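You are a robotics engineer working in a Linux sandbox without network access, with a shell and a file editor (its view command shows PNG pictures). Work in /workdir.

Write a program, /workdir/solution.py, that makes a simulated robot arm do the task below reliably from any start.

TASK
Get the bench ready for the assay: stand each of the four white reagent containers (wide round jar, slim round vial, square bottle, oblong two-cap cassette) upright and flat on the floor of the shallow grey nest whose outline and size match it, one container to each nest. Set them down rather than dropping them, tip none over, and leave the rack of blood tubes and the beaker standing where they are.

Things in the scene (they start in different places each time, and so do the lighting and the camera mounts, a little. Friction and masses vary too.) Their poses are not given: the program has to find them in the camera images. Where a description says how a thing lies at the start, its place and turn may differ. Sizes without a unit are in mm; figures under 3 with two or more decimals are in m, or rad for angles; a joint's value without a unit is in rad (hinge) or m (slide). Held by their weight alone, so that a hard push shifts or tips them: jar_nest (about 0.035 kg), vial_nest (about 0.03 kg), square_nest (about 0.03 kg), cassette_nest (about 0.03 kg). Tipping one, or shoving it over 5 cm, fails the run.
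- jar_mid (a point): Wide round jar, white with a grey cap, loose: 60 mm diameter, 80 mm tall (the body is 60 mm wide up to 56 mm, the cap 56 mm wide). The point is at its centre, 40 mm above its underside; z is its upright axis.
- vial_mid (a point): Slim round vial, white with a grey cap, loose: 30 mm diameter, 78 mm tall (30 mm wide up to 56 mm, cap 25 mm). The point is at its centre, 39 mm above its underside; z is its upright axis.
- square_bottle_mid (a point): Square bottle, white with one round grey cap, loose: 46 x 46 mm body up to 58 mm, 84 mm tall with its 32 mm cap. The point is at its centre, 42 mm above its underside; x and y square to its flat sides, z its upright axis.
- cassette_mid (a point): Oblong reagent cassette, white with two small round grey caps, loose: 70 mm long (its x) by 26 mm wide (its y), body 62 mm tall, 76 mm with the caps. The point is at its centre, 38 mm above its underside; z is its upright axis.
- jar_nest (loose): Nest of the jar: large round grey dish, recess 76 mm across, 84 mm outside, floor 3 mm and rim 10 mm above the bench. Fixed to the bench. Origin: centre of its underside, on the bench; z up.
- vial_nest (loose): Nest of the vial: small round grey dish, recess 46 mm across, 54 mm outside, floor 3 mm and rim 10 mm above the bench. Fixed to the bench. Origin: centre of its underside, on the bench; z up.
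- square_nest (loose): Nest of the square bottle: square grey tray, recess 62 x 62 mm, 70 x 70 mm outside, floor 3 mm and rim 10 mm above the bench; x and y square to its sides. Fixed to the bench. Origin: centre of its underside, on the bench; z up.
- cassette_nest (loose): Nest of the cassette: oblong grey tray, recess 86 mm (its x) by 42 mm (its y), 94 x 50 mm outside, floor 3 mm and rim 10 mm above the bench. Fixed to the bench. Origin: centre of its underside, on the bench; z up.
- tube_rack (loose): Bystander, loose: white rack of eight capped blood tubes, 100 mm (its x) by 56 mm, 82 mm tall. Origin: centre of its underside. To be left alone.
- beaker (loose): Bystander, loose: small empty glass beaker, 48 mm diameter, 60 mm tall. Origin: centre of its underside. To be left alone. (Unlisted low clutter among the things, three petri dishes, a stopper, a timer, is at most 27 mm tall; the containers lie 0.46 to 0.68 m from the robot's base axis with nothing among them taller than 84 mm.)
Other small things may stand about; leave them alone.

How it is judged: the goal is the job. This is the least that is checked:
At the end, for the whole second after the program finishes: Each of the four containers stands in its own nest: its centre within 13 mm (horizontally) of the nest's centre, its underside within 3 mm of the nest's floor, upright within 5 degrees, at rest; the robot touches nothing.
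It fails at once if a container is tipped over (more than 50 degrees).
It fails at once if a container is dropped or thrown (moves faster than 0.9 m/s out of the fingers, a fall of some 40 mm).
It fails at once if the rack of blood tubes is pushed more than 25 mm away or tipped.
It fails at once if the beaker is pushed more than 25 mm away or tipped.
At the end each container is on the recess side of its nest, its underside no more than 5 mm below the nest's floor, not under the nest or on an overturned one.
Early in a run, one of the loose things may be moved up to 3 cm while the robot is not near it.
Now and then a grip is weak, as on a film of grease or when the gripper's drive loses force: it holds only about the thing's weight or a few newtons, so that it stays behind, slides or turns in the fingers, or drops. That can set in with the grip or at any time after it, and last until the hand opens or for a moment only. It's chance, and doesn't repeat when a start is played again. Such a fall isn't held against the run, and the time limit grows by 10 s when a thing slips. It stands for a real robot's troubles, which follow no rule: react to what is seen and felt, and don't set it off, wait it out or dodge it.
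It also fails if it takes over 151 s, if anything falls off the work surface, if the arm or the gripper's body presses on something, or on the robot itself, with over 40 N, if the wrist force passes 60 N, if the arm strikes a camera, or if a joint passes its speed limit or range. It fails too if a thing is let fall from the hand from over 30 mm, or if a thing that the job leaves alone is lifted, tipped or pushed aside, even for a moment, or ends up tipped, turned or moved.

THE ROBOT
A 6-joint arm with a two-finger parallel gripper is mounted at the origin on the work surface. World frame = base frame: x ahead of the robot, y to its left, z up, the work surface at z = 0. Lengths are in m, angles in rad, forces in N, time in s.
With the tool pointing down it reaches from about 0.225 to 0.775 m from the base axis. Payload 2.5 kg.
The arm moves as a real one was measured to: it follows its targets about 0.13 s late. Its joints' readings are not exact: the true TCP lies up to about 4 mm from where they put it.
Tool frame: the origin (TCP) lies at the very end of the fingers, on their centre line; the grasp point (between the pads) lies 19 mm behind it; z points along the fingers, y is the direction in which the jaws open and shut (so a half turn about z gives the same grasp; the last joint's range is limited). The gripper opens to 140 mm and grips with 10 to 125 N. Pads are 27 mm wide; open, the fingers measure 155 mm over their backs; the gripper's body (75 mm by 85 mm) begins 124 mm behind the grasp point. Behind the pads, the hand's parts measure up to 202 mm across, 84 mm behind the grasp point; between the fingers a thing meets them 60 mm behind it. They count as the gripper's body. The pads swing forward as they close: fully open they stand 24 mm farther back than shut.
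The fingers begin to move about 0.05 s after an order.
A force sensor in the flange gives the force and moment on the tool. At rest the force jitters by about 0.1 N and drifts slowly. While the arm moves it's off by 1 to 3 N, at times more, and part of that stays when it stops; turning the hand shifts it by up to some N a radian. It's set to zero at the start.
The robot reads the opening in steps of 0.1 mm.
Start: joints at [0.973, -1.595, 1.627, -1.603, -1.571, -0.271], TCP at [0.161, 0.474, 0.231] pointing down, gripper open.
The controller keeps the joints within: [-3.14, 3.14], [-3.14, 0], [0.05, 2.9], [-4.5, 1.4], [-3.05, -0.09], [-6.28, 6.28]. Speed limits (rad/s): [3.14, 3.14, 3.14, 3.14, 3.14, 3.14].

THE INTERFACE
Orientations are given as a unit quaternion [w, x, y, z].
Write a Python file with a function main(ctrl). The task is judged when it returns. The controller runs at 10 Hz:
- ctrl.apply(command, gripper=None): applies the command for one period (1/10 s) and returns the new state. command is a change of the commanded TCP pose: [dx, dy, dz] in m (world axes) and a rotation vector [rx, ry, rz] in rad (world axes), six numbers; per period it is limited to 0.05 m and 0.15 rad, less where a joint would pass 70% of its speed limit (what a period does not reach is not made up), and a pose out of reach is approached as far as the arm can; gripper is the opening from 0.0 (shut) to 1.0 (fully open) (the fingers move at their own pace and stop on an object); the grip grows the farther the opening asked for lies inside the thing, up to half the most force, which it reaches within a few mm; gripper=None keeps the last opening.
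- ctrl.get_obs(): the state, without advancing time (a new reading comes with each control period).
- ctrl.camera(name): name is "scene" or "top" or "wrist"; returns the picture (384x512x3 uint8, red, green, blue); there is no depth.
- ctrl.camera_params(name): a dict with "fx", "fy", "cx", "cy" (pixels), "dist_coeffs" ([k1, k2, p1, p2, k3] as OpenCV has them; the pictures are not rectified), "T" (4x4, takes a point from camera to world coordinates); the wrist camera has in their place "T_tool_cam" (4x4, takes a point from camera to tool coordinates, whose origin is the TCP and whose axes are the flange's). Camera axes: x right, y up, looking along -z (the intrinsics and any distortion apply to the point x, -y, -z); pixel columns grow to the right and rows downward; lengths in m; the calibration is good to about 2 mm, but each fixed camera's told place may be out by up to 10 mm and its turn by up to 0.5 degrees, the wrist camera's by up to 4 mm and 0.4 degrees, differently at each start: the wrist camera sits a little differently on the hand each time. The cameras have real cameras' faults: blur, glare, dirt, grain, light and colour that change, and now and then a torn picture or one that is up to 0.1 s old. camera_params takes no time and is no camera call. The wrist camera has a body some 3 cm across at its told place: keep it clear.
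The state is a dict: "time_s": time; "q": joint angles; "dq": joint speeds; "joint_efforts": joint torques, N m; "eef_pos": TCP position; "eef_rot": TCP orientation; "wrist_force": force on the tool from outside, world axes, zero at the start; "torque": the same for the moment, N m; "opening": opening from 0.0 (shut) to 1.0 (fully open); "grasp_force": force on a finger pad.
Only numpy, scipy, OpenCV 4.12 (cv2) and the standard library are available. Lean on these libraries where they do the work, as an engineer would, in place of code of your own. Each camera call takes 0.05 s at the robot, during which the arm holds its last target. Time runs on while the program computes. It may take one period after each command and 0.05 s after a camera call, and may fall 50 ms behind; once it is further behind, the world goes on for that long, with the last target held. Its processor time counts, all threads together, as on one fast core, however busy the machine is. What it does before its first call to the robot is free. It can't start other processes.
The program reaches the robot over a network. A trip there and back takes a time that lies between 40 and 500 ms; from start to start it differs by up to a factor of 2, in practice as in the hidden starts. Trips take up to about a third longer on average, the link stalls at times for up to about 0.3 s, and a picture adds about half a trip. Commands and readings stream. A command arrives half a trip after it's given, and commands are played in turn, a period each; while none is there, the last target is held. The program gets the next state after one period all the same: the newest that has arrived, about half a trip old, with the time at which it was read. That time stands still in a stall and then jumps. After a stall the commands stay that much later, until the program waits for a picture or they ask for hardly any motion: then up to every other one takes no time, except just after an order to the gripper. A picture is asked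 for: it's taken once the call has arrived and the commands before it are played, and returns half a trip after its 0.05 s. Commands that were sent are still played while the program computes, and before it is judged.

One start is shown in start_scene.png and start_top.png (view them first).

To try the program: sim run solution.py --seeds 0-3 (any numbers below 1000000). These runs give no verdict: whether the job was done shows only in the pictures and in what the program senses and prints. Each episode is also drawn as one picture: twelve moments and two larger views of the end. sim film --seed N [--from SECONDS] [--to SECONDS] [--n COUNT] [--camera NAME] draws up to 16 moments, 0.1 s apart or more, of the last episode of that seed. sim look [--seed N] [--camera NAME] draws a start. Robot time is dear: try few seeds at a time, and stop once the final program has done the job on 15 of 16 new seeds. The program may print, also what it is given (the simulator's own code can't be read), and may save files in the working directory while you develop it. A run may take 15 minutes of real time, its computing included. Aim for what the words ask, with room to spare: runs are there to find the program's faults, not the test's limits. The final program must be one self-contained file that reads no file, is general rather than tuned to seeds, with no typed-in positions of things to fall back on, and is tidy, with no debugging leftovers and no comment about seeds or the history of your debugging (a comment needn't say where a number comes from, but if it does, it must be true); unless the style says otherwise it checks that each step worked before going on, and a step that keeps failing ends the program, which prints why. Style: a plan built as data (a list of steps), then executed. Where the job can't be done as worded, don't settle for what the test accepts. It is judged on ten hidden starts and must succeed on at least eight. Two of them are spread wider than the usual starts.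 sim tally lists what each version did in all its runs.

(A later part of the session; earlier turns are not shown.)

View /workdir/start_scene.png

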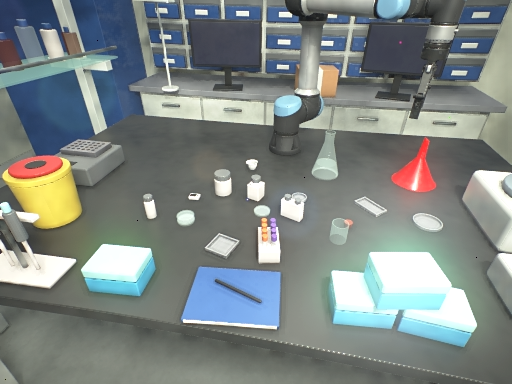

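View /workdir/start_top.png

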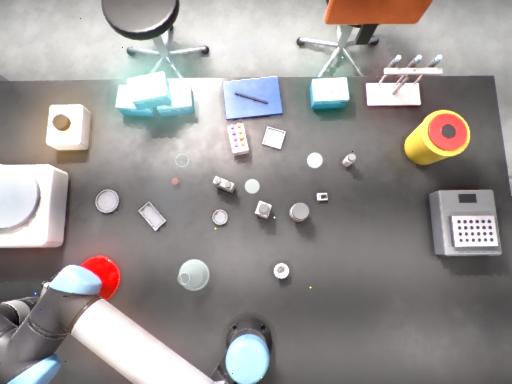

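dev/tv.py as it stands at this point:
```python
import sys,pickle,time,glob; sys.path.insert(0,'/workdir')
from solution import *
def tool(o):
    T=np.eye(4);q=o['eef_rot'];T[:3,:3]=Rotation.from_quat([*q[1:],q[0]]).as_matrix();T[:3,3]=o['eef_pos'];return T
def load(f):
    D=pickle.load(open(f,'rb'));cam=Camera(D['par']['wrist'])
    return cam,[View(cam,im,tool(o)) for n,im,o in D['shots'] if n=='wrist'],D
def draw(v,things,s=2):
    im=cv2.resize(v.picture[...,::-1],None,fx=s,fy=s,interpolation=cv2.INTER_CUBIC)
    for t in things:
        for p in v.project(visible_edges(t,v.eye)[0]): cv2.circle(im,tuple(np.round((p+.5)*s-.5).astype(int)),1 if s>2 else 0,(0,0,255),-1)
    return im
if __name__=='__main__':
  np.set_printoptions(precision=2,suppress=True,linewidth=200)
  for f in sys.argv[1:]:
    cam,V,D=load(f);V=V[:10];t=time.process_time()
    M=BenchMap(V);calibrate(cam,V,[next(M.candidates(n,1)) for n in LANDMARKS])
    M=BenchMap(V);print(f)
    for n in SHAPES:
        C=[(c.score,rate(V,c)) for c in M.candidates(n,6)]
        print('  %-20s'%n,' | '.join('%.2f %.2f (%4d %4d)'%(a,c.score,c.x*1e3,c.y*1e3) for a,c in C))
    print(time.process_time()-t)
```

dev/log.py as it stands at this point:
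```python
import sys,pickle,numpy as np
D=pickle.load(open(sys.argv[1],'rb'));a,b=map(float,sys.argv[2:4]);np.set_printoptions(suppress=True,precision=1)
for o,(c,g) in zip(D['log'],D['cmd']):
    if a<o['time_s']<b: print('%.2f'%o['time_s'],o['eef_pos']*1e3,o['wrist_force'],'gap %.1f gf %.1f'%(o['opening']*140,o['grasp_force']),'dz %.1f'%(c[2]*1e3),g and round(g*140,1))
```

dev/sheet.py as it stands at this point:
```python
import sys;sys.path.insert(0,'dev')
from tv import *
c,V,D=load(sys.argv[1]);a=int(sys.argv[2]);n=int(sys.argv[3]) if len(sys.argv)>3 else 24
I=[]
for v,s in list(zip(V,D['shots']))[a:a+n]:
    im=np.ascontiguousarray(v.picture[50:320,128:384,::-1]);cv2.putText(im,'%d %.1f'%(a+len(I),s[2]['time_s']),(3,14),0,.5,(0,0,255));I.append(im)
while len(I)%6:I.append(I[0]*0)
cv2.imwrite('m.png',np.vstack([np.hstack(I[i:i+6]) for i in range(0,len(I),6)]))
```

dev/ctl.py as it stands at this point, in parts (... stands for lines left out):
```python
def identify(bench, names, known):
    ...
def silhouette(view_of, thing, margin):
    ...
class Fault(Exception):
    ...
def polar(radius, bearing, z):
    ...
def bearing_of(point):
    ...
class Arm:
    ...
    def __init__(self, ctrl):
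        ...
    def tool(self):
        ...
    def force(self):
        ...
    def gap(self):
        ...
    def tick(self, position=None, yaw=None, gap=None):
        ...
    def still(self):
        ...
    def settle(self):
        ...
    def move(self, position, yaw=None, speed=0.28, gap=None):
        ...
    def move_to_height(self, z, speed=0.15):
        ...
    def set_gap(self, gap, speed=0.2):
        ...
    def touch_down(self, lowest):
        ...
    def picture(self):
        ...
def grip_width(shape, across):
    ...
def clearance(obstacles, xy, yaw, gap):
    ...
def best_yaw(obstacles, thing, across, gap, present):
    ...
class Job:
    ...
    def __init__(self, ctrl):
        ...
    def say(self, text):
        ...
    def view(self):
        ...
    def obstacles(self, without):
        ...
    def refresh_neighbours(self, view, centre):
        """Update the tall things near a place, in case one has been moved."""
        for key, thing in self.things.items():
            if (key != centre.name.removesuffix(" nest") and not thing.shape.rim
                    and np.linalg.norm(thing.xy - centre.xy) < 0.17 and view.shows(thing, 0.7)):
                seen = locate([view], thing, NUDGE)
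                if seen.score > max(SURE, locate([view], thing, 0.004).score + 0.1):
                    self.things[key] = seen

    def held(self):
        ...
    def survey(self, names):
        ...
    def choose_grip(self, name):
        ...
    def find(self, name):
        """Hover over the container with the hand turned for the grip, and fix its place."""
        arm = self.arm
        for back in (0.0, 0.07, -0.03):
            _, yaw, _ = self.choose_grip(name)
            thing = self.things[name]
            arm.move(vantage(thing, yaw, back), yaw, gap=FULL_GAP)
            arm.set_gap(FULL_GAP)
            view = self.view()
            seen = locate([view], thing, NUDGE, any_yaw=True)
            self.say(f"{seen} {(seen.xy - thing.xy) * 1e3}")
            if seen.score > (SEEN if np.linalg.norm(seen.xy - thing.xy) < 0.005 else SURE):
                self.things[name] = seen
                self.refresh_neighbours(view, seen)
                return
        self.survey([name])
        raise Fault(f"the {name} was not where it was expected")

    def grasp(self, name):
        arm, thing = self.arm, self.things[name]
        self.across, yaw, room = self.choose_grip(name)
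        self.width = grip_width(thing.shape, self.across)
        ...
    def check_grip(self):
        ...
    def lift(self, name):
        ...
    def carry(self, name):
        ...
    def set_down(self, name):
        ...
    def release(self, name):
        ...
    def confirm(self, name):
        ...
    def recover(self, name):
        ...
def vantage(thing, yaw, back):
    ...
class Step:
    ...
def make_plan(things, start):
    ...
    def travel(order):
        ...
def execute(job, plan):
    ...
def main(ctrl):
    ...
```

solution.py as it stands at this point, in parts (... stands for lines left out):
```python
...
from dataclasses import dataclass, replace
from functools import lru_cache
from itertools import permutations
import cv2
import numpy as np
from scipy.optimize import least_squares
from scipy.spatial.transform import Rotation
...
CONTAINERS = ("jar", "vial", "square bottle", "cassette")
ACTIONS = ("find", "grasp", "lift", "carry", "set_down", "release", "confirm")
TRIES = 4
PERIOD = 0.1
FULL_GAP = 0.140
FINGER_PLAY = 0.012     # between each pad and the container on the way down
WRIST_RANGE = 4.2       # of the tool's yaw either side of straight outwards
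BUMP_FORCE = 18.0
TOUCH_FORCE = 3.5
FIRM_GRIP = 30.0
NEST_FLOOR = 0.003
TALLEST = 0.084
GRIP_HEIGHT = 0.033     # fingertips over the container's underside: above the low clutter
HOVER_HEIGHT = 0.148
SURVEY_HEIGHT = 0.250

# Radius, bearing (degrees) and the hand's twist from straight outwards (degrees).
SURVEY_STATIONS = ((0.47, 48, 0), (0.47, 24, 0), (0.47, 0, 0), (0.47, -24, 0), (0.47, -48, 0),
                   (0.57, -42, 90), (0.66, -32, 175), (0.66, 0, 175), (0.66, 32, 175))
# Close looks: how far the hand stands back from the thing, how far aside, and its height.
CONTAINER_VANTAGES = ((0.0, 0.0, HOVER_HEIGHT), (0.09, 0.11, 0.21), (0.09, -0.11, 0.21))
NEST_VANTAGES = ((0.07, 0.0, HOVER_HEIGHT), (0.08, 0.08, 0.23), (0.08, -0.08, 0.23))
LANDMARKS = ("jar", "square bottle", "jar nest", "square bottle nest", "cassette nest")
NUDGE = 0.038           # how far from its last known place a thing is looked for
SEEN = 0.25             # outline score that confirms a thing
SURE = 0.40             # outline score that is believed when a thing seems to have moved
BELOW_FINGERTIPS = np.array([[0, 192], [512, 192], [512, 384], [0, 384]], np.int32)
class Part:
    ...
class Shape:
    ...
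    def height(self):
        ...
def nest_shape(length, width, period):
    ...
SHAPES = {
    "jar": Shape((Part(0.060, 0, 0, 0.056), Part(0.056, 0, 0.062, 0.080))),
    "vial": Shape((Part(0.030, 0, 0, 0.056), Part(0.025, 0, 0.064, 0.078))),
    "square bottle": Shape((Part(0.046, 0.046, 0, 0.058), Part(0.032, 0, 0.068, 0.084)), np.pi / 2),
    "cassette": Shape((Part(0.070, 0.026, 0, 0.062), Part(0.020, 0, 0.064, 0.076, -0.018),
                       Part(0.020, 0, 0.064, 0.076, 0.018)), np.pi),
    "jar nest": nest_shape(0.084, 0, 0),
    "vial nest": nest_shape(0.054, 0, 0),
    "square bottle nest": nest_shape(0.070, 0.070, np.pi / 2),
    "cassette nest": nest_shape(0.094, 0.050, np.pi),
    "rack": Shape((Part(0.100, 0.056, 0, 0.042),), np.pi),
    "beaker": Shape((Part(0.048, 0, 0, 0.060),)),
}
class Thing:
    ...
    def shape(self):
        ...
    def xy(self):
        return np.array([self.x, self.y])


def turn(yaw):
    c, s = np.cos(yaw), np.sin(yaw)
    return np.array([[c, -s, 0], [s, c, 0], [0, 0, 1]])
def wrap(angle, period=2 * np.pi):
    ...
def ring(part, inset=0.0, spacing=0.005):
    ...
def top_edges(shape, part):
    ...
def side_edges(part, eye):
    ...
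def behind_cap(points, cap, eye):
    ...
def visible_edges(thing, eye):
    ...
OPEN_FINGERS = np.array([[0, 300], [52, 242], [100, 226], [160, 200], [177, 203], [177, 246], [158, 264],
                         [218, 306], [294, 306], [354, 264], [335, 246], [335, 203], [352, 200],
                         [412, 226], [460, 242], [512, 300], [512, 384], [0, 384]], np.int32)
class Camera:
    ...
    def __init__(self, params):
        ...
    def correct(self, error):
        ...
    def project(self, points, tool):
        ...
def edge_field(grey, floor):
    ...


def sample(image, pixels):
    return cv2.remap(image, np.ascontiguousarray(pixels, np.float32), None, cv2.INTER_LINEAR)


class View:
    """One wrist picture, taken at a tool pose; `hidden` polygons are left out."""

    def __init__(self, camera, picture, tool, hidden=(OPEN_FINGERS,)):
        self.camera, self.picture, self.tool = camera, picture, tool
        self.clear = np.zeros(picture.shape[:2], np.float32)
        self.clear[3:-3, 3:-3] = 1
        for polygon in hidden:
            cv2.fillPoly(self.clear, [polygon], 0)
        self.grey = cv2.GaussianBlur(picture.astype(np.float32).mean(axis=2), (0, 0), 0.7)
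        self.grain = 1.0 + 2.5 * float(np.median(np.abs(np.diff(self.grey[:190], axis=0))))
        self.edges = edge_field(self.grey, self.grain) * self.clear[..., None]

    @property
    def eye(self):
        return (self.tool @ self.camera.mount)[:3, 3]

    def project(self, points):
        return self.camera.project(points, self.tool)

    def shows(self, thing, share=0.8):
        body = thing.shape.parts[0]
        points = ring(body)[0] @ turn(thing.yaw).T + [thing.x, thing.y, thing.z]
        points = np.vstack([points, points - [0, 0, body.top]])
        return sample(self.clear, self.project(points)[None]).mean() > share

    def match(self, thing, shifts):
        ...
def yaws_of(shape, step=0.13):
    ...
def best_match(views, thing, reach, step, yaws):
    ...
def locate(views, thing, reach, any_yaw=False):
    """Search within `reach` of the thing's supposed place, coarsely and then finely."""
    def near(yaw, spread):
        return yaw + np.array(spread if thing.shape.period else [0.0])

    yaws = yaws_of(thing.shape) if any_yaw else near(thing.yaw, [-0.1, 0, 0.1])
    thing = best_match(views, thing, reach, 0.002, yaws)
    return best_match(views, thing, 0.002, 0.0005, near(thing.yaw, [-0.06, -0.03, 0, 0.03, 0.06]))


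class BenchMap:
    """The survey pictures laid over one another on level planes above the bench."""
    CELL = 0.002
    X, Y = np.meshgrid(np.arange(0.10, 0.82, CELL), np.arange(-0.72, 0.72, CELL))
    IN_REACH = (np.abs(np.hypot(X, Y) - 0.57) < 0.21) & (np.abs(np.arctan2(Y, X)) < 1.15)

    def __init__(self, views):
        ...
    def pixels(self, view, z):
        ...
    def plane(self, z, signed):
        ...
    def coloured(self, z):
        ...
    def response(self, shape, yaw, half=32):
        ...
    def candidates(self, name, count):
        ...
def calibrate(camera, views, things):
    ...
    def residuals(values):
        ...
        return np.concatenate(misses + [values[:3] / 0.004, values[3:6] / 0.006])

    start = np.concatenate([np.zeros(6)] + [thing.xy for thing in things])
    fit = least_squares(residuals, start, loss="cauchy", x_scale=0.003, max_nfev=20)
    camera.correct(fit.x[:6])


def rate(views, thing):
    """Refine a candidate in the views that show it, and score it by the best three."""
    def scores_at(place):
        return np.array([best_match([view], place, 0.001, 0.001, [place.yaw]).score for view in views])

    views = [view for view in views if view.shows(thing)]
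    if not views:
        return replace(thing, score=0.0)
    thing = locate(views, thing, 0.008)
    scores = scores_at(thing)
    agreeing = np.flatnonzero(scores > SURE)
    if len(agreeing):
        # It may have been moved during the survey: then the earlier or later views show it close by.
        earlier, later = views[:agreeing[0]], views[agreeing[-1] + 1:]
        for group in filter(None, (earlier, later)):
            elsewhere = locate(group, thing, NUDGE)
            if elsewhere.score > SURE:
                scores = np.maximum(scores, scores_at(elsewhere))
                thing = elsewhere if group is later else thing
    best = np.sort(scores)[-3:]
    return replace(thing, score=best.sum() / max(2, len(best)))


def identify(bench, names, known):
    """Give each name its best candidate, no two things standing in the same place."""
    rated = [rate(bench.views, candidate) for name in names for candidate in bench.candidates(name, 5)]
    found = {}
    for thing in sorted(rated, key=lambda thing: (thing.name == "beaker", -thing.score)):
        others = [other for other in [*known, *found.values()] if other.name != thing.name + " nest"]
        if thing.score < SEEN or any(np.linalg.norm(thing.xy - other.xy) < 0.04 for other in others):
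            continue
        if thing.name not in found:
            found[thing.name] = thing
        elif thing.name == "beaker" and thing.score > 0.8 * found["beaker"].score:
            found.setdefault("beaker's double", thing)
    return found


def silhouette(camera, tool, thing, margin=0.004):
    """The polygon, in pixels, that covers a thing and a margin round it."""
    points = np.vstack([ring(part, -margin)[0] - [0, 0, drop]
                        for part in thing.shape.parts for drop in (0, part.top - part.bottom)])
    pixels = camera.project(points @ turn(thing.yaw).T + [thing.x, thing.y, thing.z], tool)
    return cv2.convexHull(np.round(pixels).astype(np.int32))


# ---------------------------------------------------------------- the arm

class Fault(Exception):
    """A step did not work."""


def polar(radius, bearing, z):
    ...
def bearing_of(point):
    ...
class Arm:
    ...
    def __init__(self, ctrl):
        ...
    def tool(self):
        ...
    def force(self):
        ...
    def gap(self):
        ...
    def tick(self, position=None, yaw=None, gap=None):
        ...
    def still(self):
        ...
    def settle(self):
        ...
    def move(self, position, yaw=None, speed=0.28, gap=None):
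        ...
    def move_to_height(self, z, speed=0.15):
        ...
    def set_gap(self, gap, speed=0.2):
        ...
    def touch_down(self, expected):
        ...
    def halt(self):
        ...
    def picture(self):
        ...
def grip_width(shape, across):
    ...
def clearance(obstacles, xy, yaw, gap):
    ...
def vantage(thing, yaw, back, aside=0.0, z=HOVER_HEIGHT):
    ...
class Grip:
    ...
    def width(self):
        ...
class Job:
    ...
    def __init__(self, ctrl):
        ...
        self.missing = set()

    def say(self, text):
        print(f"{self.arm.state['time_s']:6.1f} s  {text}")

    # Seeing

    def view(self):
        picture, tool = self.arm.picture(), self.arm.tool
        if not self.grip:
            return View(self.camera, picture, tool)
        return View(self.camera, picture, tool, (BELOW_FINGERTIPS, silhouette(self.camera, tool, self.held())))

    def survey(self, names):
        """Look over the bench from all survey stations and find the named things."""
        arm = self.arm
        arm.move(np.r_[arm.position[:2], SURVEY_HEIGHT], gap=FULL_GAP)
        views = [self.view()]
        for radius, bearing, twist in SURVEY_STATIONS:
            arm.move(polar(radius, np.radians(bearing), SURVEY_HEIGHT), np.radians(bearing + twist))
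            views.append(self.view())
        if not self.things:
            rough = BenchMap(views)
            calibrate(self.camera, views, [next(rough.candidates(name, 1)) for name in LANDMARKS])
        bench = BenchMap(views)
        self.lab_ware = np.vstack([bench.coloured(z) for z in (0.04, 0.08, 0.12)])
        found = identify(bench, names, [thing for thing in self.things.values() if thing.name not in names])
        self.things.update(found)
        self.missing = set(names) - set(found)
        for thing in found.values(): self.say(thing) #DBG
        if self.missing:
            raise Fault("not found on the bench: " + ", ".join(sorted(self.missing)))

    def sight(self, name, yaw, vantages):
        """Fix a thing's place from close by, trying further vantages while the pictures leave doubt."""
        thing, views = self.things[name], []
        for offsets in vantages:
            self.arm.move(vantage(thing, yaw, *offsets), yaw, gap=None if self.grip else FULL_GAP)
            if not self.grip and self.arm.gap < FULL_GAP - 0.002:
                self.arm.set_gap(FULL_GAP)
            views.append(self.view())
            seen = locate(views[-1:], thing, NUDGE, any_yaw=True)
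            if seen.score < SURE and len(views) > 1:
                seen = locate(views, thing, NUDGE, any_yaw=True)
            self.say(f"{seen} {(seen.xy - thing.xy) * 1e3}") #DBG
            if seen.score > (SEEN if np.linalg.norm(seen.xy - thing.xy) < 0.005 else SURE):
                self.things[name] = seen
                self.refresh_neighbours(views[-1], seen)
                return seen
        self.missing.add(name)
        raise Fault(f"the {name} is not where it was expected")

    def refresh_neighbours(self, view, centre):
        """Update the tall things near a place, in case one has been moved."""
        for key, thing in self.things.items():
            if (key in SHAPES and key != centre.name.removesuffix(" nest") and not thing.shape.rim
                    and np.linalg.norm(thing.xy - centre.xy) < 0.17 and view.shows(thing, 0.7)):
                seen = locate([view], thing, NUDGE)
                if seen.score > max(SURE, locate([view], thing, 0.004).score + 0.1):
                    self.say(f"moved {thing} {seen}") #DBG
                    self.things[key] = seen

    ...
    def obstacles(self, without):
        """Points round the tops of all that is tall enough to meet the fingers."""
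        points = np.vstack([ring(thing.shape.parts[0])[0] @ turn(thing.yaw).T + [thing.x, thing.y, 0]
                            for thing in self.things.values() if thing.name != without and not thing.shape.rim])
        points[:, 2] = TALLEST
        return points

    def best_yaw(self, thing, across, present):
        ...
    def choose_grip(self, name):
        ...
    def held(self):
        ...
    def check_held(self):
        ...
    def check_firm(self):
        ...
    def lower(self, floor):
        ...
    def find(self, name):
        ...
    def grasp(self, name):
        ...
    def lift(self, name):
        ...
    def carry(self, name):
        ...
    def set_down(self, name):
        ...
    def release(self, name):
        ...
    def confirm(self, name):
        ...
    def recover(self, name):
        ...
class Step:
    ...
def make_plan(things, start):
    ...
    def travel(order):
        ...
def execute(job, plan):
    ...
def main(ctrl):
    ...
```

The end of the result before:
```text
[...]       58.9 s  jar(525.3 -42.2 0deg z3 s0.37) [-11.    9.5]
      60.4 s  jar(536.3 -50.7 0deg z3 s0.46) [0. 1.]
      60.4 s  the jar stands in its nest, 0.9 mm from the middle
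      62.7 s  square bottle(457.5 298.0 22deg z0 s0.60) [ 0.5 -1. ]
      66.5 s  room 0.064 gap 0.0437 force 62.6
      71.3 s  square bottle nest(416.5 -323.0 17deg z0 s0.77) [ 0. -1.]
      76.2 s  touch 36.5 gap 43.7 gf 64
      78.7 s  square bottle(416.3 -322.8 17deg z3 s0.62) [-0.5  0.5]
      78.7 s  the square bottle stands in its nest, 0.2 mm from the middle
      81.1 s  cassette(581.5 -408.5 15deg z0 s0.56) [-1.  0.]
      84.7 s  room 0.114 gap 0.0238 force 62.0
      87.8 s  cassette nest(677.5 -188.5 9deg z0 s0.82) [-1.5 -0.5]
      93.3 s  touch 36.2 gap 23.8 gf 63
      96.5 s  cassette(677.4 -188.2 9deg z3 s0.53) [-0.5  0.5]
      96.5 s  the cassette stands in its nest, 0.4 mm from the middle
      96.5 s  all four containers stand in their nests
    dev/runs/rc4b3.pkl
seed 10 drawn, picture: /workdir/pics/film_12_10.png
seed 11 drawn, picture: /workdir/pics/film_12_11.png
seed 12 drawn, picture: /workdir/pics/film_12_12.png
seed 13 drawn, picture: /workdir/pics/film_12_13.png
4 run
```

```bash
cd /workdir; python3 dev/tv.py dev/runs/r5e6d.pkl | grep beaker; python3 dev/log.py dev/runs/r1613.pkl 65.5 74.2 | awk 'NR%2'; echo;  python3 dev/log.py dev/runs/r1613.pkl 95.5 97.2; echo; python3 dev/log.py dev/runs/rc301.pkl 48.5 59 | awk 'NR%3==0'; python3 dev/sheet.py dev/runs/r1613.pkl 10 30; cp m.png m2.png; python3 -c "
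import sys;sys.path.insert(0,'dev')
from tv import *
c,V,D=load('dev/runs/r5e6d.pkl');cv2.imwrite('m.png',np.vstack([np.hstack([v.picture[:260,:,::-1] for v in V[i:i+3]]) for i in (1,4,7)]))"
```

View /workdir/m2.png

View /workdir/m.png

View /workdir/pics/film_12_11.png

```text
  beaker               0.24 0.31 ( 725  233) | 0.20 0.62 ( 463  -32) | 0.18 0.35 ( 608 -379) | 0.18 0.29 ( 488 -341) | 0.17 0.28 ( 655 -246) | 0.16 0.23 ( 697  160)
65.56 [ 340.7 -384.8   33.3] [0.9 1.  6. ] gap 26.6 gf 61.0 dz 0.0 20.0
65.75 [ 340.6 -384.8   33.3] [0.9 1.  6.1] gap 26.6 gf 61.0 dz 0.0 None
65.96 [ 340.7 -384.8   33.3] [1.1 1.  6.1] gap 26.6 gf 61.0 dz 0.0 None
66.15 [ 340.7 -384.8   33.4] [0.8 1.1 6. ] gap 26.6 gf 61.0 dz 4.4 None
66.36 [ 340.4 -384.3   40.2] [ 2.4 -0.1 -1.5] gap 26.6 gf 61.1 dz 18.7 None
66.56 [ 340.6 -384.6   70.8] [ 1.7 -0.4 -0.1] gap 26.6 gf 61.1 dz 22.0 None
66.76 [ 340.7 -384.9  112.7] [ 1.8  0.1 -1.4] gap 26.6 gf 61.1 dz 12.5 None
66.96 [ 340.7 -384.9  141.6] [1.5 1.1 1.8] gap 26.6 gf 61.1 dz 0.0 None
67.15 [ 340.5 -384.6  147.6] [ 1.7  0.5 -0.5] gap 26.6 gf 61.1 dz 0.0 None
67.36 [ 340.5 -384.5  147.9] [ 1.7  0.4 -0.5] gap 26.6 gf 61.1 dz 0.0 None
67.56 [ 345.3 -379.5  147.9] [ 0.6 -1.2 -0.1] gap 26.6 gf 61.1 dz 0.0 None
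67.75 [ 365.4 -356.7  147.9] [ 0.1 -1.7  0.1] gap 26.6 gf 61.1 dz 0.0 None
67.96 [ 401.  -308.1  147.8] [ 4.   0.3 -0.8] gap 26.0 gf 66.0 dz 0.0 None
68.15 [ 436.  -244.3  147.9] [ 0.1 -0.7 -2.2] gap 26.0 gf 66.1 dz 0.0 None
68.36 [ 464.9 -162.8  147.9] [2.  0.6 1.1] gap 26.0 gf 66.1 dz 0.0 None
68.56 [478.4 -85.1 147.9] [2.1 1.4 1.6] gap 26.0 gf 66.1 dz 0.0 None
68.75 [480.1 -23.1 148. ] [ 0.9 -0.2 -0.6] gap 26.0 gf 66.1 dz 0.0 None
68.95 [476.6  19.4 147.9] [2.3 0.4 0.1] gap 26.0 gf 66.1 dz 0.0 None
69.15 [474.3  35.3 148. ] [1.7 0.1 0.2] gap 26.0 gf 66.1 dz 0.0 None
69.36 [474.   36.8 147.9] [ 2.3 -0.6 -0.3] gap 26.0 gf 66.1 dz 0.0 None
69.70 [472.9  37.8 147.9] [ 1.6 -0.4 -1. ] gap 26.0 gf 66.1 dz 0.0 None
69.90 [458.6  49.9 147.9] [ 2.9 -2.1  0.5] gap 26.0 gf 66.1 dz 0.0 None
70.10 [433.7  68.9 148. ] [ 1.7  1.3 -1.2] gap 26.0 gf 66.1 dz 0.0 None
70.31 [420.7  77.7 148.1] [ 1.5  0.2 -0.3] gap 26.0 gf 66.1 dz 0.0 None
70.51 [419.5  78.5 147.9] [ 2.1  0.4 -0.1] gap 26.0 gf 66.1 dz -4.3 None
70.71 [419.8  78.4 140.1] [ 1.7 -0.3  1.4] gap 26.0 gf 66.2 dz -17.2 None
70.91 [419.9  78.4 111. ] [ 0.8  1.1 -0.1] gap 26.0 gf 66.2 dz -17.2 None
71.11 [419.6  78.5  77.5] [ 1.6  1.2 -0.6] gap 26.0 gf 66.2 dz -4.3 None
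71.31 [419.3  78.5  63.4] [ 0.6  1.1 -0.5] gap 26.0 gf 66.2 dz 0.0 None
71.50 [419.4  78.4  62. ] [1.2 0.2 0. ] gap 26.0 gf 66.2 dz 0.0 None
71.71 [419.5  78.5  61.5] [1.6 0.  0.5] gap 26.0 gf 66.2 dz -1.2 None
71.91 [419.5  78.5  59.4] [2.  0.4 0.5] gap 26.0 gf 66.2 dz -1.2 None
72.10 [419.5  78.5  57.1] [1.7 0.1 0.5] gap 26.0 gf 66.2 dz -1.1 None
72.29 [419.5  78.5  54.8] [1.1 0.5 0.1] gap 26.0 gf 66.2 dz -1.2 None
72.51 [419.4  78.5  52.3] [1.2 0.5 1.1] gap 26.0 gf 66.2 dz -1.2 None
72.70 [419.5  78.5  50. ] [1.8 0.3 1.1] gap 26.0 gf 66.2 dz -1.1 None
72.90 [419.5  78.5  47.7] [1.6 0.5 1.2] gap 26.0 gf 66.2 dz -1.2 None
73.11 [419.5  78.5  45.2] [ 1.8 -0.   1. ] gap 26.0 gf 66.2 dz -1.2 None
73.30 [419.5  78.5  42.9] [ 2.2 -0.2  0.2] gap 26.0 gf 66.2 dz -1.2 None
73.50 [419.5  78.4  40.5] [2.3 0.3 0.2] gap 26.0 gf 66.2 dz -1.2 None
73.71 [420.1  78.3  39.1] [-1.6  0.2 17.2] gap 26.0 gf 67.7 dz -0.7 None
73.91 [420.4  78.3  39.1] [ 0.6  0.9 12.3] gap 26.0 gf 67.4 dz 0.0 31.0
74.10 [419.6  78.5  39. ] [1.6 0.6 0.5] gap 35.9 gf 0.0 dz 0.0 41.0

95.55 [419.9 353.9  36.6] [0.1 0.5 8.8] gap 56.4 gf 62.3 dz 0.0 None
95.64 [419.8 353.9  36.5] [0.1 0.6 8.9] gap 56.4 gf 62.3 dz 0.0 None
95.75 [419.8 353.9  36.6] [0.2 0.7 8.8] gap 56.4 gf 62.3 dz 0.0 None
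95.85 [419.8 353.9  36.6] [0.2 0.6 9. ] gap 56.4 gf 62.3 dz 0.0 0.0
95.95 [419.8 353.9  36.5] [0.3 0.8 8.6] gap 56.4 gf 62.3 dz 4.3 None
96.05 [419.2 353.6  37.2] [ 1.5  0.7 -3.1] gap 56.4 gf 62.8 dz 12.1 None
96.15 [419.1 353.5  42.8] [ 2.1  1.7 -3.9] gap 56.4 gf 62.8 dz 18.2 None
96.25 [419.1 353.5  55. ] [ 2.   0.8 -2.6] gap 56.4 gf 62.8 dz 21.4 None
96.35 [419.3 353.6  72.6] [ 2.4  1.5 -4.1] gap 56.4 gf 62.8 dz 21.4 None
96.45 [419.5 353.7  93.1] [ 2.1  1.6 -3.8] gap 56.4 gf 62.8 dz 18.2 None
96.54 [419.7 353.8 111.8] [ 2.   0.8 -1.8] gap 56.3 gf 61.9 dz 12.1 None
96.64 [419.7 353.8 129.3] [ 0.6  1.8 -0.9] gap 57.9 gf 27.6 dz 4.3 None
96.75 [419.6 353.7 141.5] [ 2.5  0.6 -2.8] gap 55.6 gf 69.7 dz -18.7 None
96.85 [420.  354.  140.8] [ 2.5  1.2 -1.4] gap 55.6 gf 69.8 dz 0.0 None
96.94 [419.4 353.6 132.6] [ 2.1  1.3 -4. ] gap 55.6 gf 69.8 dz 0.0 None
97.05 [419.4 353.6 129.6] [ 1.7  0.4 -1.8] gap 55.6 gf 69.8 dz 0.0 None
97.15 [419.5 353.7 129.1] [ 2.1  0.6 -2.1] gap 55.6 gf 69.8 dz 0.0 None

48.77 [ 497.3 -164.1   33.3] [-1.   0.6  4.8] gap 23.8 gf 61.6 dz 0.0 None
49.07 [ 497.3 -164.2   33.4] [-0.2  0.3  2.5] gap 23.8 gf 61.4 dz 12.5 None
49.36 [ 496.9 -163.9   54. ] [ 1.1 -0.5 -3.4] gap 23.8 gf 61.0 dz 22.0 None
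49.67 [ 497.3 -164.2  116. ] [-0.   0.3 -0.1] gap 23.8 gf 61.0 dz 4.4 None
49.96 [ 497.2 -164.1  146.6] [-0.1  1.1 -1.8] gap 23.8 gf 61.0 dz 0.0 None
50.27 [ 496.9 -164.   147.9] [ 0.1  0.4 -3.2] gap 23.8 gf 61.0 dz 0.0 None
50.57 [ 498.  -163.3  147.9] [-0.2  1.2 -1.8] gap 23.8 gf 61.0 dz 0.0 None
50.87 [ 505.9 -158.1  148. ] [ 0.1  0.4 -1. ] gap 23.8 gf 61.0 dz 0.0 None
51.17 [ 520.1 -148.2  147.9] [ 0.5 -0.4 -1.7] gap 23.8 gf 61.0 dz 0.0 None
51.46 [ 536.2 -136.1  147.9] [ 2.3  0.8 -3. ] gap 23.8 gf 61.0 dz 0.0 None
51.76 [ 550.9 -124.2  147.9] [ 0.3 -0.2 -0.9] gap 23.8 gf 61.0 dz 0.0 None
52.06 [ 559.8 -116.5  147.9] [ 2.8  0.2 -2.3] gap 23.8 gf 61.0 dz 0.0 None
52.37 [ 561.7 -114.8  147.8] [ 2.3  0.1 -1.5] gap 23.8 gf 61.0 dz 0.0 None
52.97 [ 562.6 -115.6  147.9] [ 2.3  0.3 -1.6] gap 23.8 gf 61.0 dz 0.0 None
53.27 [ 587.  -137.1  148.2] [ 2.3  0.6 -1. ] gap 23.8 gf 61.0 dz 0.0 None
53.56 [ 611.6 -161.3  147.8] [ 1.6  0.1 -1.6] gap 23.8 gf 61.0 dz 0.0 None
53.86 [ 613.4 -162.9  147.9] [ 1.8  1.2 -2.5] gap 23.8 gf 61.0 dz -4.0 None
54.17 [ 613.7 -163.1  132.6] [ 3.   1.8 -0.7] gap 23.8 gf 61.0 dz -17.8 None
54.46 [ 613.4 -162.9   86.7] [ 0.5 -0.2 -2.7] gap 23.8 gf 61.0 dz -4.0 None
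54.77 [ 613.3 -162.9   68.2] [ 1.7  1.2 -1.4] gap 23.8 gf 61.0 dz 0.0 None
55.06 [ 613.4 -162.9   67.7] [ 1.9  1.3 -0.8] gap 23.8 gf 61.0 dz -1.2 None
55.35 [ 613.4 -163.    64.5] [ 2.   0.7 -0.8] gap 23.8 gf 61.0 dz -1.0 None
55.67 [ 613.4 -163.    61. ] [ 1.5  0.7 -1.4] gap 23.8 gf 61.0 dz -1.2 None
55.97 [ 613.4 -163.    57.5] [ 2.1  0.5 -0.1] gap 23.8 gf 61.0 dz -1.1 None
56.25 [ 613.4 -163.    54.2] [ 2.5  0.7 -1.6] gap 23.8 gf 61.0 dz -1.1 None
56.57 [ 613.4 -163.    50.7] [ 2.7  1.4 -1.5] gap 23.8 gf 61.0 dz -1.2 None
56.87 [ 613.4 -163.    47.1] [ 2.1  0.9 -0.9] gap 23.8 gf 61.0 dz -1.1 None
57.16 [ 613.4 -162.9   43.8] [ 2.3  1.1 -0.5] gap 23.8 gf 61.0 dz -1.2 None
57.47 [ 613.4 -162.9   40.2] [ 2.2  1.1 -1.1] gap 23.8 gf 61.0 dz -1.2 None
57.77 [ 613.4 -162.9   37.7] [ 2.3  1.1 -0.9] gap 23.8 gf 61.0 dz -0.7 None
58.07 [ 613.8 -163.1   36.5] [-1.   1.4 12.1] gap 23.8 gf 62.4 dz 1.5 None
58.36 [ 613.6 -163.    36.6] [2.8 0.6 0.5] gap 31.7 gf 0.0 dz 0.0 37.5
58.67 [ 613.5 -163.    36.7] [3.1 0.5 0.4] gap 42.0 gf 0.0 dz 0.0 None
58.97 [ 613.3 -162.9   39.9] [ 1.8  0.5 -1.2] gap 42.0 gf 0.0 dz 18.1 None
```

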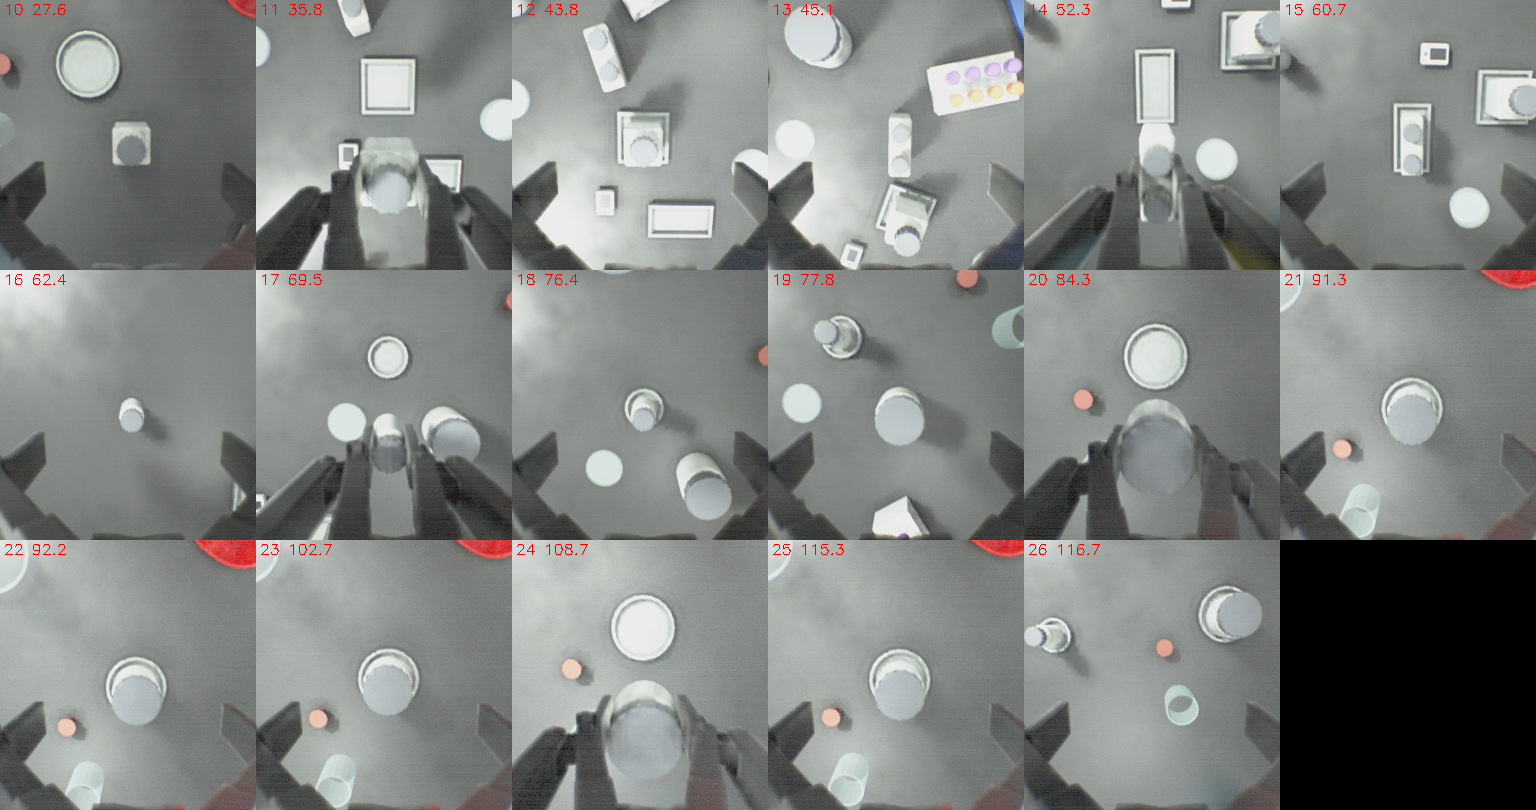

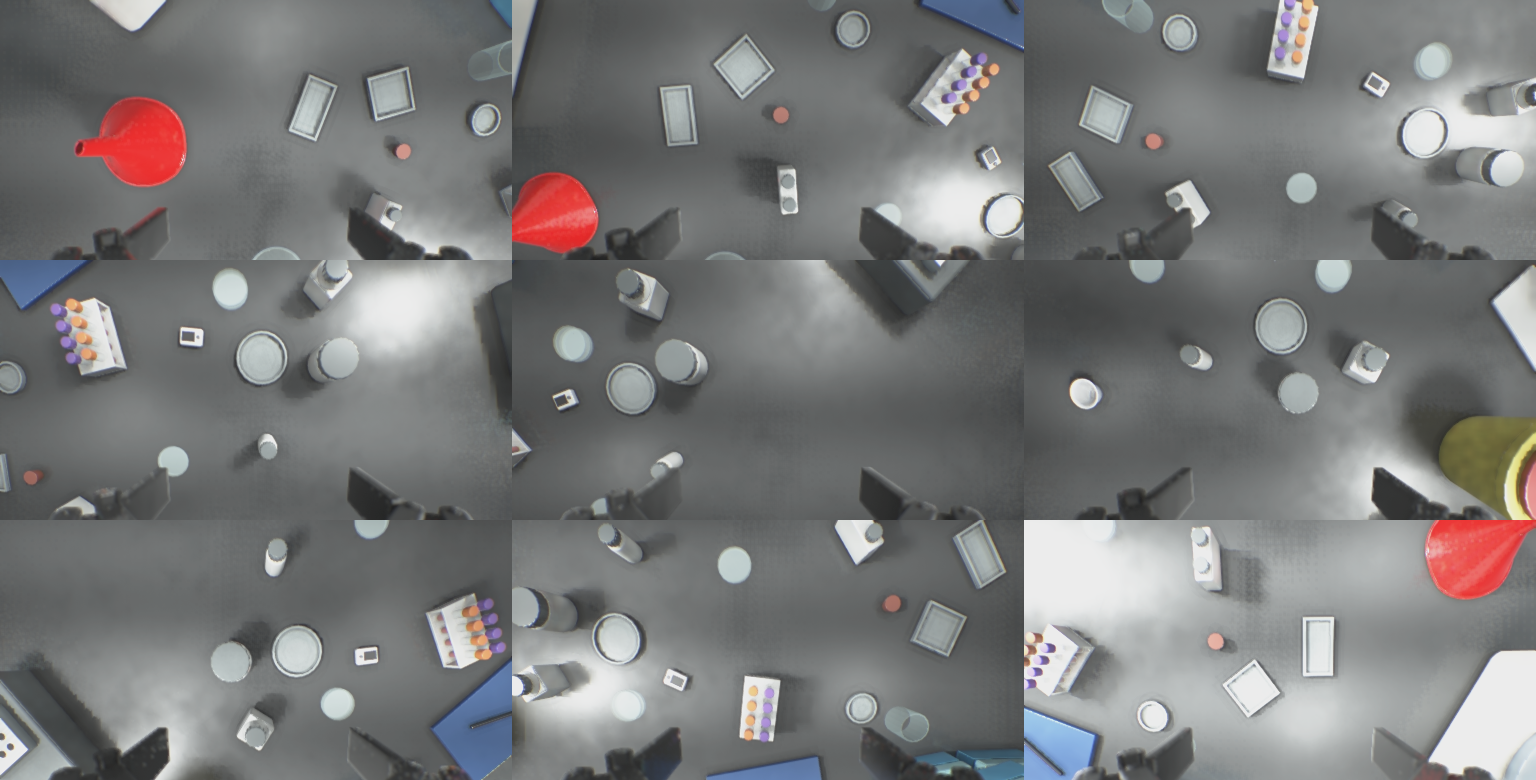

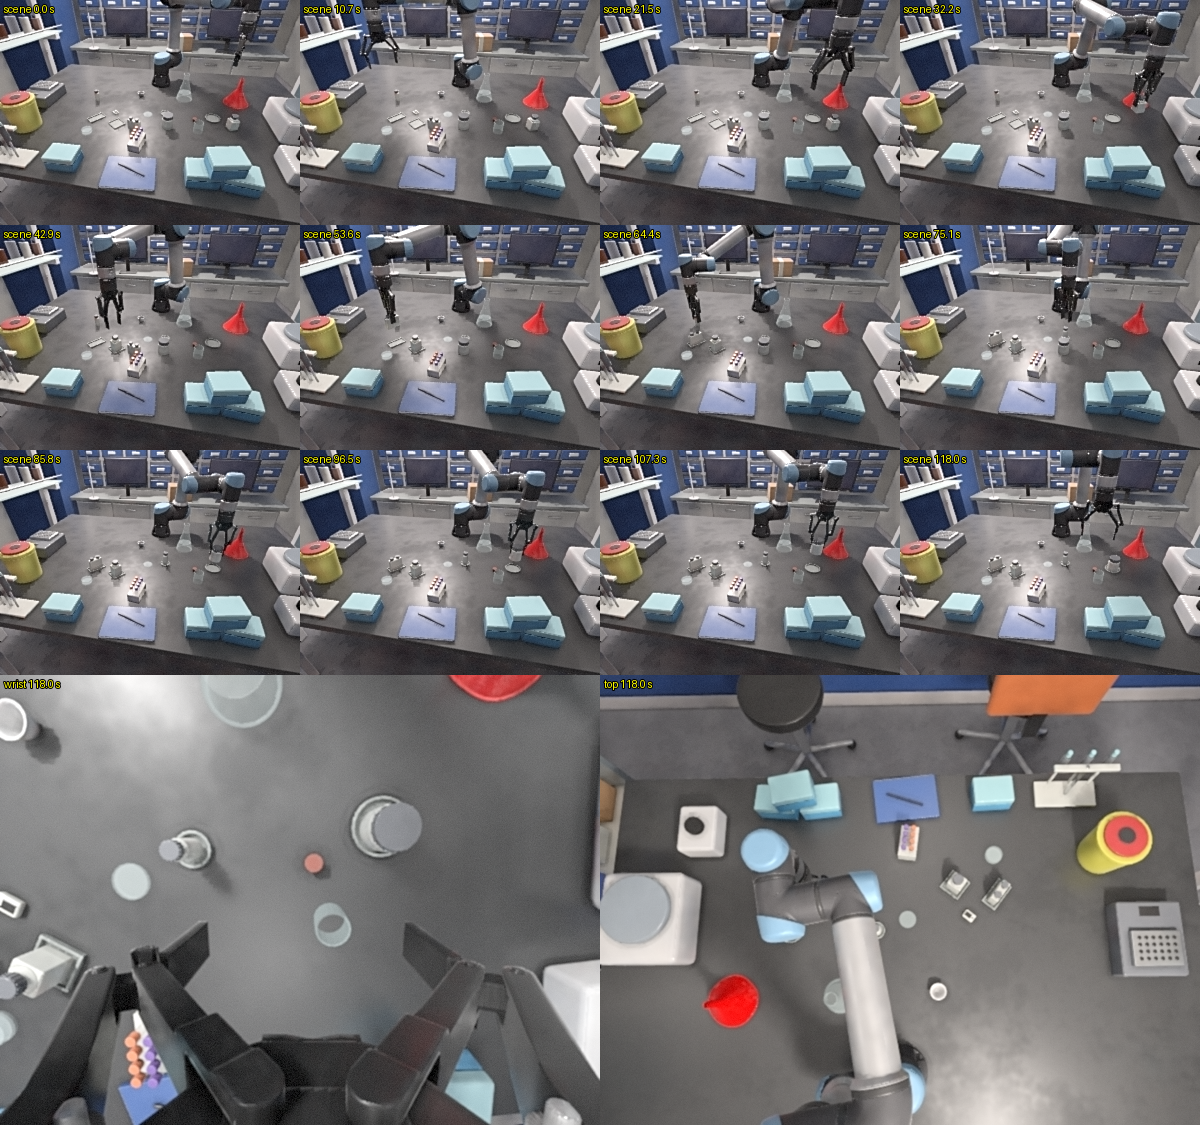

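```bash
cd /workdir; python3 - <<'E'
s=open('solution.py').read()
s=s.replace('''    """One wrist picture, taken at a tool pose; `hidden` polygons are left out."""

    def __init__(self, camera, picture, tool, hidden=(OPEN_FINGERS,)):
        self.camera, self.picture, self.tool = camera, picture, tool
        self.clear = np.zeros(picture.shape[:2], np.float32)
        self.clear[3:-3, 3:-3] = 1
        for polygon in hidden:
            cv2.fillPoly(self.clear, [polygon], 0)
''','''    """One wrist picture, taken at a tool pose; the polygon that the fingers cover is left out."""

    def __init__(self, camera, picture, tool, fingers=OPEN_FINGERS):
        self.camera, self.picture, self.tool = camera, picture, tool
        self.clear = np.zeros(picture.shape[:2], np.float32)
        self.clear[3:-3, 3:-3] = 1
        cv2.fillPoly(self.clear, [fingers], 0)
''')
s=s.replace('''    def shows(self''','''    def silhouette(self, thing, margin):
        """The mask of the pixels that a thing covers, grown by a margin in metres."""
        points = np.vstack([ring(part, -margin)[0] - [0, 0, drop]
                            for part in thing.shape.parts for drop in (0, part.top - part.bottom)])
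        hull = cv2.convexHull(np.round(self.project(thing.placed(points))).astype(np.int32))
        return cv2.fillConvexPoly(np.zeros(self.clear.shape, np.uint8), hull, 1) > 0

    def hide(self, mask):
        self.clear[mask] = self.edges[mask] = 0

    def shows(self''')
a=s.index('def silhouette(camera');b=s.index('# ---------------------------------------------------------------- the arm')
s=s[:a]+s[b:]
s=s.replace('''        return np.array([self.x, self.y])
''','''        return np.array([self.x, self.y])

    def placed(self, points):
        """Points of the shape, in the world."""
        return points @ turn(self.yaw).T + [self.x, self.y, self.z]
''')
s=s.replace("ring(body)[0] @ turn(thing.yaw).T + [thing.x, thing.y, thing.z]","thing.placed(ring(body)[0])")
s=s.replace("ring(thing.shape.parts[0])[0] @ turn(thing.yaw).T + [thing.x, thing.y, 0]","thing.placed(ring(thing.shape.parts[0])[0])")
a=s.index('    def view(self)');b=s.index('    def survey')
s=s[:a]+'''    def view(self):
        picture = self.arm.picture()
        view = View(self.camera, picture, self.arm.tool, BELOW_FINGERTIPS if self.grip else OPEN_FINGERS)
        if self.grip:
            view.hide(view.silhouette(self.held(), 0.004))
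        return view

'''+s[b:]
a=s.index('            views.append(self.view())\n            seen =');b=s.index('        self.missing.add(name)')
s=s[:a]+'''            view = self.view()
            if thing.z > 0:
                # It stands in its nest, whose rim could be mistaken for its outline.
                nest = self.things[name + " nest"]
                rim = view.silhouette(nest, 0.003) & ~view.silhouette(nest, -0.008)
                view.hide(rim & ~view.silhouette(thing, 0.002))
            views.append(view)
            seen = recognise(views, thing)
            self.say(f"{seen} {(seen.xy - thing.xy) * 1e3 if seen else ''}") #DBG
            if seen:
                self.things[name] = seen
                self.refresh_neighbours(view, seen)
                return seen
'''+s[b:]
s=s.replace('''def rate(views''','''def recognise(views, thing):
    """The thing as close views show it, or None if they leave doubt. A move takes more proof."""
    seen = locate(views, thing, NUDGE, any_yaw=True)
    clearest = max(score_in(view, seen) for view in views)
    if np.linalg.norm(seen.xy - thing.xy) < 0.005:
        return seen if clearest > SEEN else None
    beats_old_place = len(views) > 1 or seen.score > locate(views, thing, 0.004).score + 0.15
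    return seen if clearest > SURE and beats_old_place else None


def rate(views''')
s=s.replace('''class BenchMap''','''def score_in(view, thing):
    return best_match([view], thing, 0.001, 0.001, [thing.yaw]).score


class BenchMap''')
s=s.replace("[best_match([view], place, 0.001, 0.001, [place.yaw]).score for view in views]","[score_in(view, place) for view in views]")
s=s.replace("(0.66,","(0.71,").replace("(0.57, -42","(0.59, -42").replace("- 0.57) < 0.21","- 0.58) < 0.22")
a=s.index('def identify');b=s.index('# ---------------------------------------------------------------- the arm')
s=s[:a]+'''def identify(bench, names, known):
    """Give each name its best candidate, no two things standing in the same place.

    Glass shows faintly and a petri dish can pass for it, so whatever may be the beaker is kept
    as something to stay clear of.
    """
    rated = [rate(bench.views, candidate) for name in names for candidate in bench.candidates(name, 5)]
    found = {}
    for thing in sorted(rated, key=lambda thing: (thing.name == "beaker", -thing.score)):
        others = [other for other in [*known, *found.values()]
                  if other.name != thing.name + " nest" and thing.name != other.name + " nest" or other in found.values()]
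        if thing.score < SEEN or any(np.linalg.norm(thing.xy - other.xy) < 0.04 for other in others):
            continue
        key = f"beaker {len(found)}" if thing.name == "beaker" and "beaker" in found else thing.name
        found.setdefault(key, thing)
    return found


'''+s[b:]
s=s.replace('''        others = [other for other in [*known, *found.values()]
                  if other.name != thing.name + " nest" and thing.name != other.name + " nest" or other in found.values()]
''','''        others = [*found.values(), *(other for other in known if other.name != thing.name + " nest")]
''')
s=s.replace("if (key in SHAPES and key != centre","if (key != centre")
open('solution.py','w').write(s)
E
cat > dev/conf.py <<'E'
import sys;sys.path.insert(0,'dev')
from tv import *
for f in sys.argv[1:]:
  c,V,D=load(f);c.mount=D['mount'];T={k:Thing(*t) for k,t in D['things'].items()}
  for i,v in enumerate(V):
    if D['shots'][i][2]['opening']<.95 or i<11: continue
    for n in CONTAINERS:
      ne=T[n+' nest']
      if np.linalg.norm(v.tool[:2,3]-ne.xy)<.012:
        t=Thing(n,ne.x,ne.y,ne.yaw,.003);a=locate([v],t,NUDGE,True)
        rim=v.silhouette(ne,.003)&~v.silhouette(ne,-.008);v.hide(rim&~v.silhouette(t,.002));b=locate([v],t,NUDGE,True)
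        print(f[-9:],i,n,((a.xy-t.xy)*1e3).round(1),round(a.score,2),((b.xy-t.xy)*1e3).round(1),round(b.score,2))
E
python3 dev/conf.py dev/runs/{r1dd,rc301,r1613,r5e6d,rc4b3}.pkl
```

```text
/r1dd.pkl 16 square bottle [1.5 0.5] 0.29 [1.5 0.5] 0.29
/r1dd.pkl 22 vial [-6.  11.5] 0.29 [1.5 1. ] 0.22
/r1dd.pkl 29 cassette [1.5 0.5] 0.32 [1.5 0.5] 0.32
/r1dd.pkl 37 jar [0.  1.5] 0.37 [0.  1.5] 0.38
rc301.pkl 12 jar [-0.5  0. ] 0.5 [-0.5  0. ] 0.5
rc301.pkl 15 cassette [ 3.5 -3. ] 0.43 [0.  0.5] 0.44
rc301.pkl 18 square bottle [-0.5  0.5] 0.49 [-0.5  0.5] 0.49
rc301.pkl 21 vial [-1.   0.5] 0.4 [-1.   0.5] 0.4
r1613.pkl 12 square bottle [-2.  -0.5] 0.43 [-2.  -0.5] 0.43
r1613.pkl 15 cassette [-0.5  0. ] 0.53 [-0.5  0. ] 0.53
r1613.pkl 18 vial [-0.5  0. ] 0.45 [-0.5  0. ] 0.45
r1613.pkl 21 jar [-15.  -2.] 0.41 [-2.5  1.5] 0.41
r1613.pkl 23 jar [-2.5  0.5] 0.43 [-2.5  0.5] 0.43
r1613.pkl 25 jar [ 5.5 -0.5] 0.39 [ 5.5 -0.5] 0.39
r5e6d.pkl 12 vial [-0.5 -0.5] 0.48 [-0.5 -0.5] 0.48
r5e6d.pkl 15 jar [0.5 0. ] 0.44 [0.5 0. ] 0.44
r5e6d.pkl 18 square bottle [-1.  -0.5] 0.63 [-1.  -0.5] 0.63
r5e6d.pkl 21 cassette [0.5 0.5] 0.55 [0.5 0.5] 0.55
rc4b3.pkl 12 vial [0.5 0.5] 0.5 [0.5 0.5] 0.5
rc4b3.pkl 15 jar [-1. 14.] 0.39 [0.5 0.5] 0.38
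rc4b3.pkl 19 square bottle [0. 0.] 0.62 [0. 0.] 0.62
rc4b3.pkl 22 cassette [0. 0.] 0.53 [0. 0.] 0.53
```

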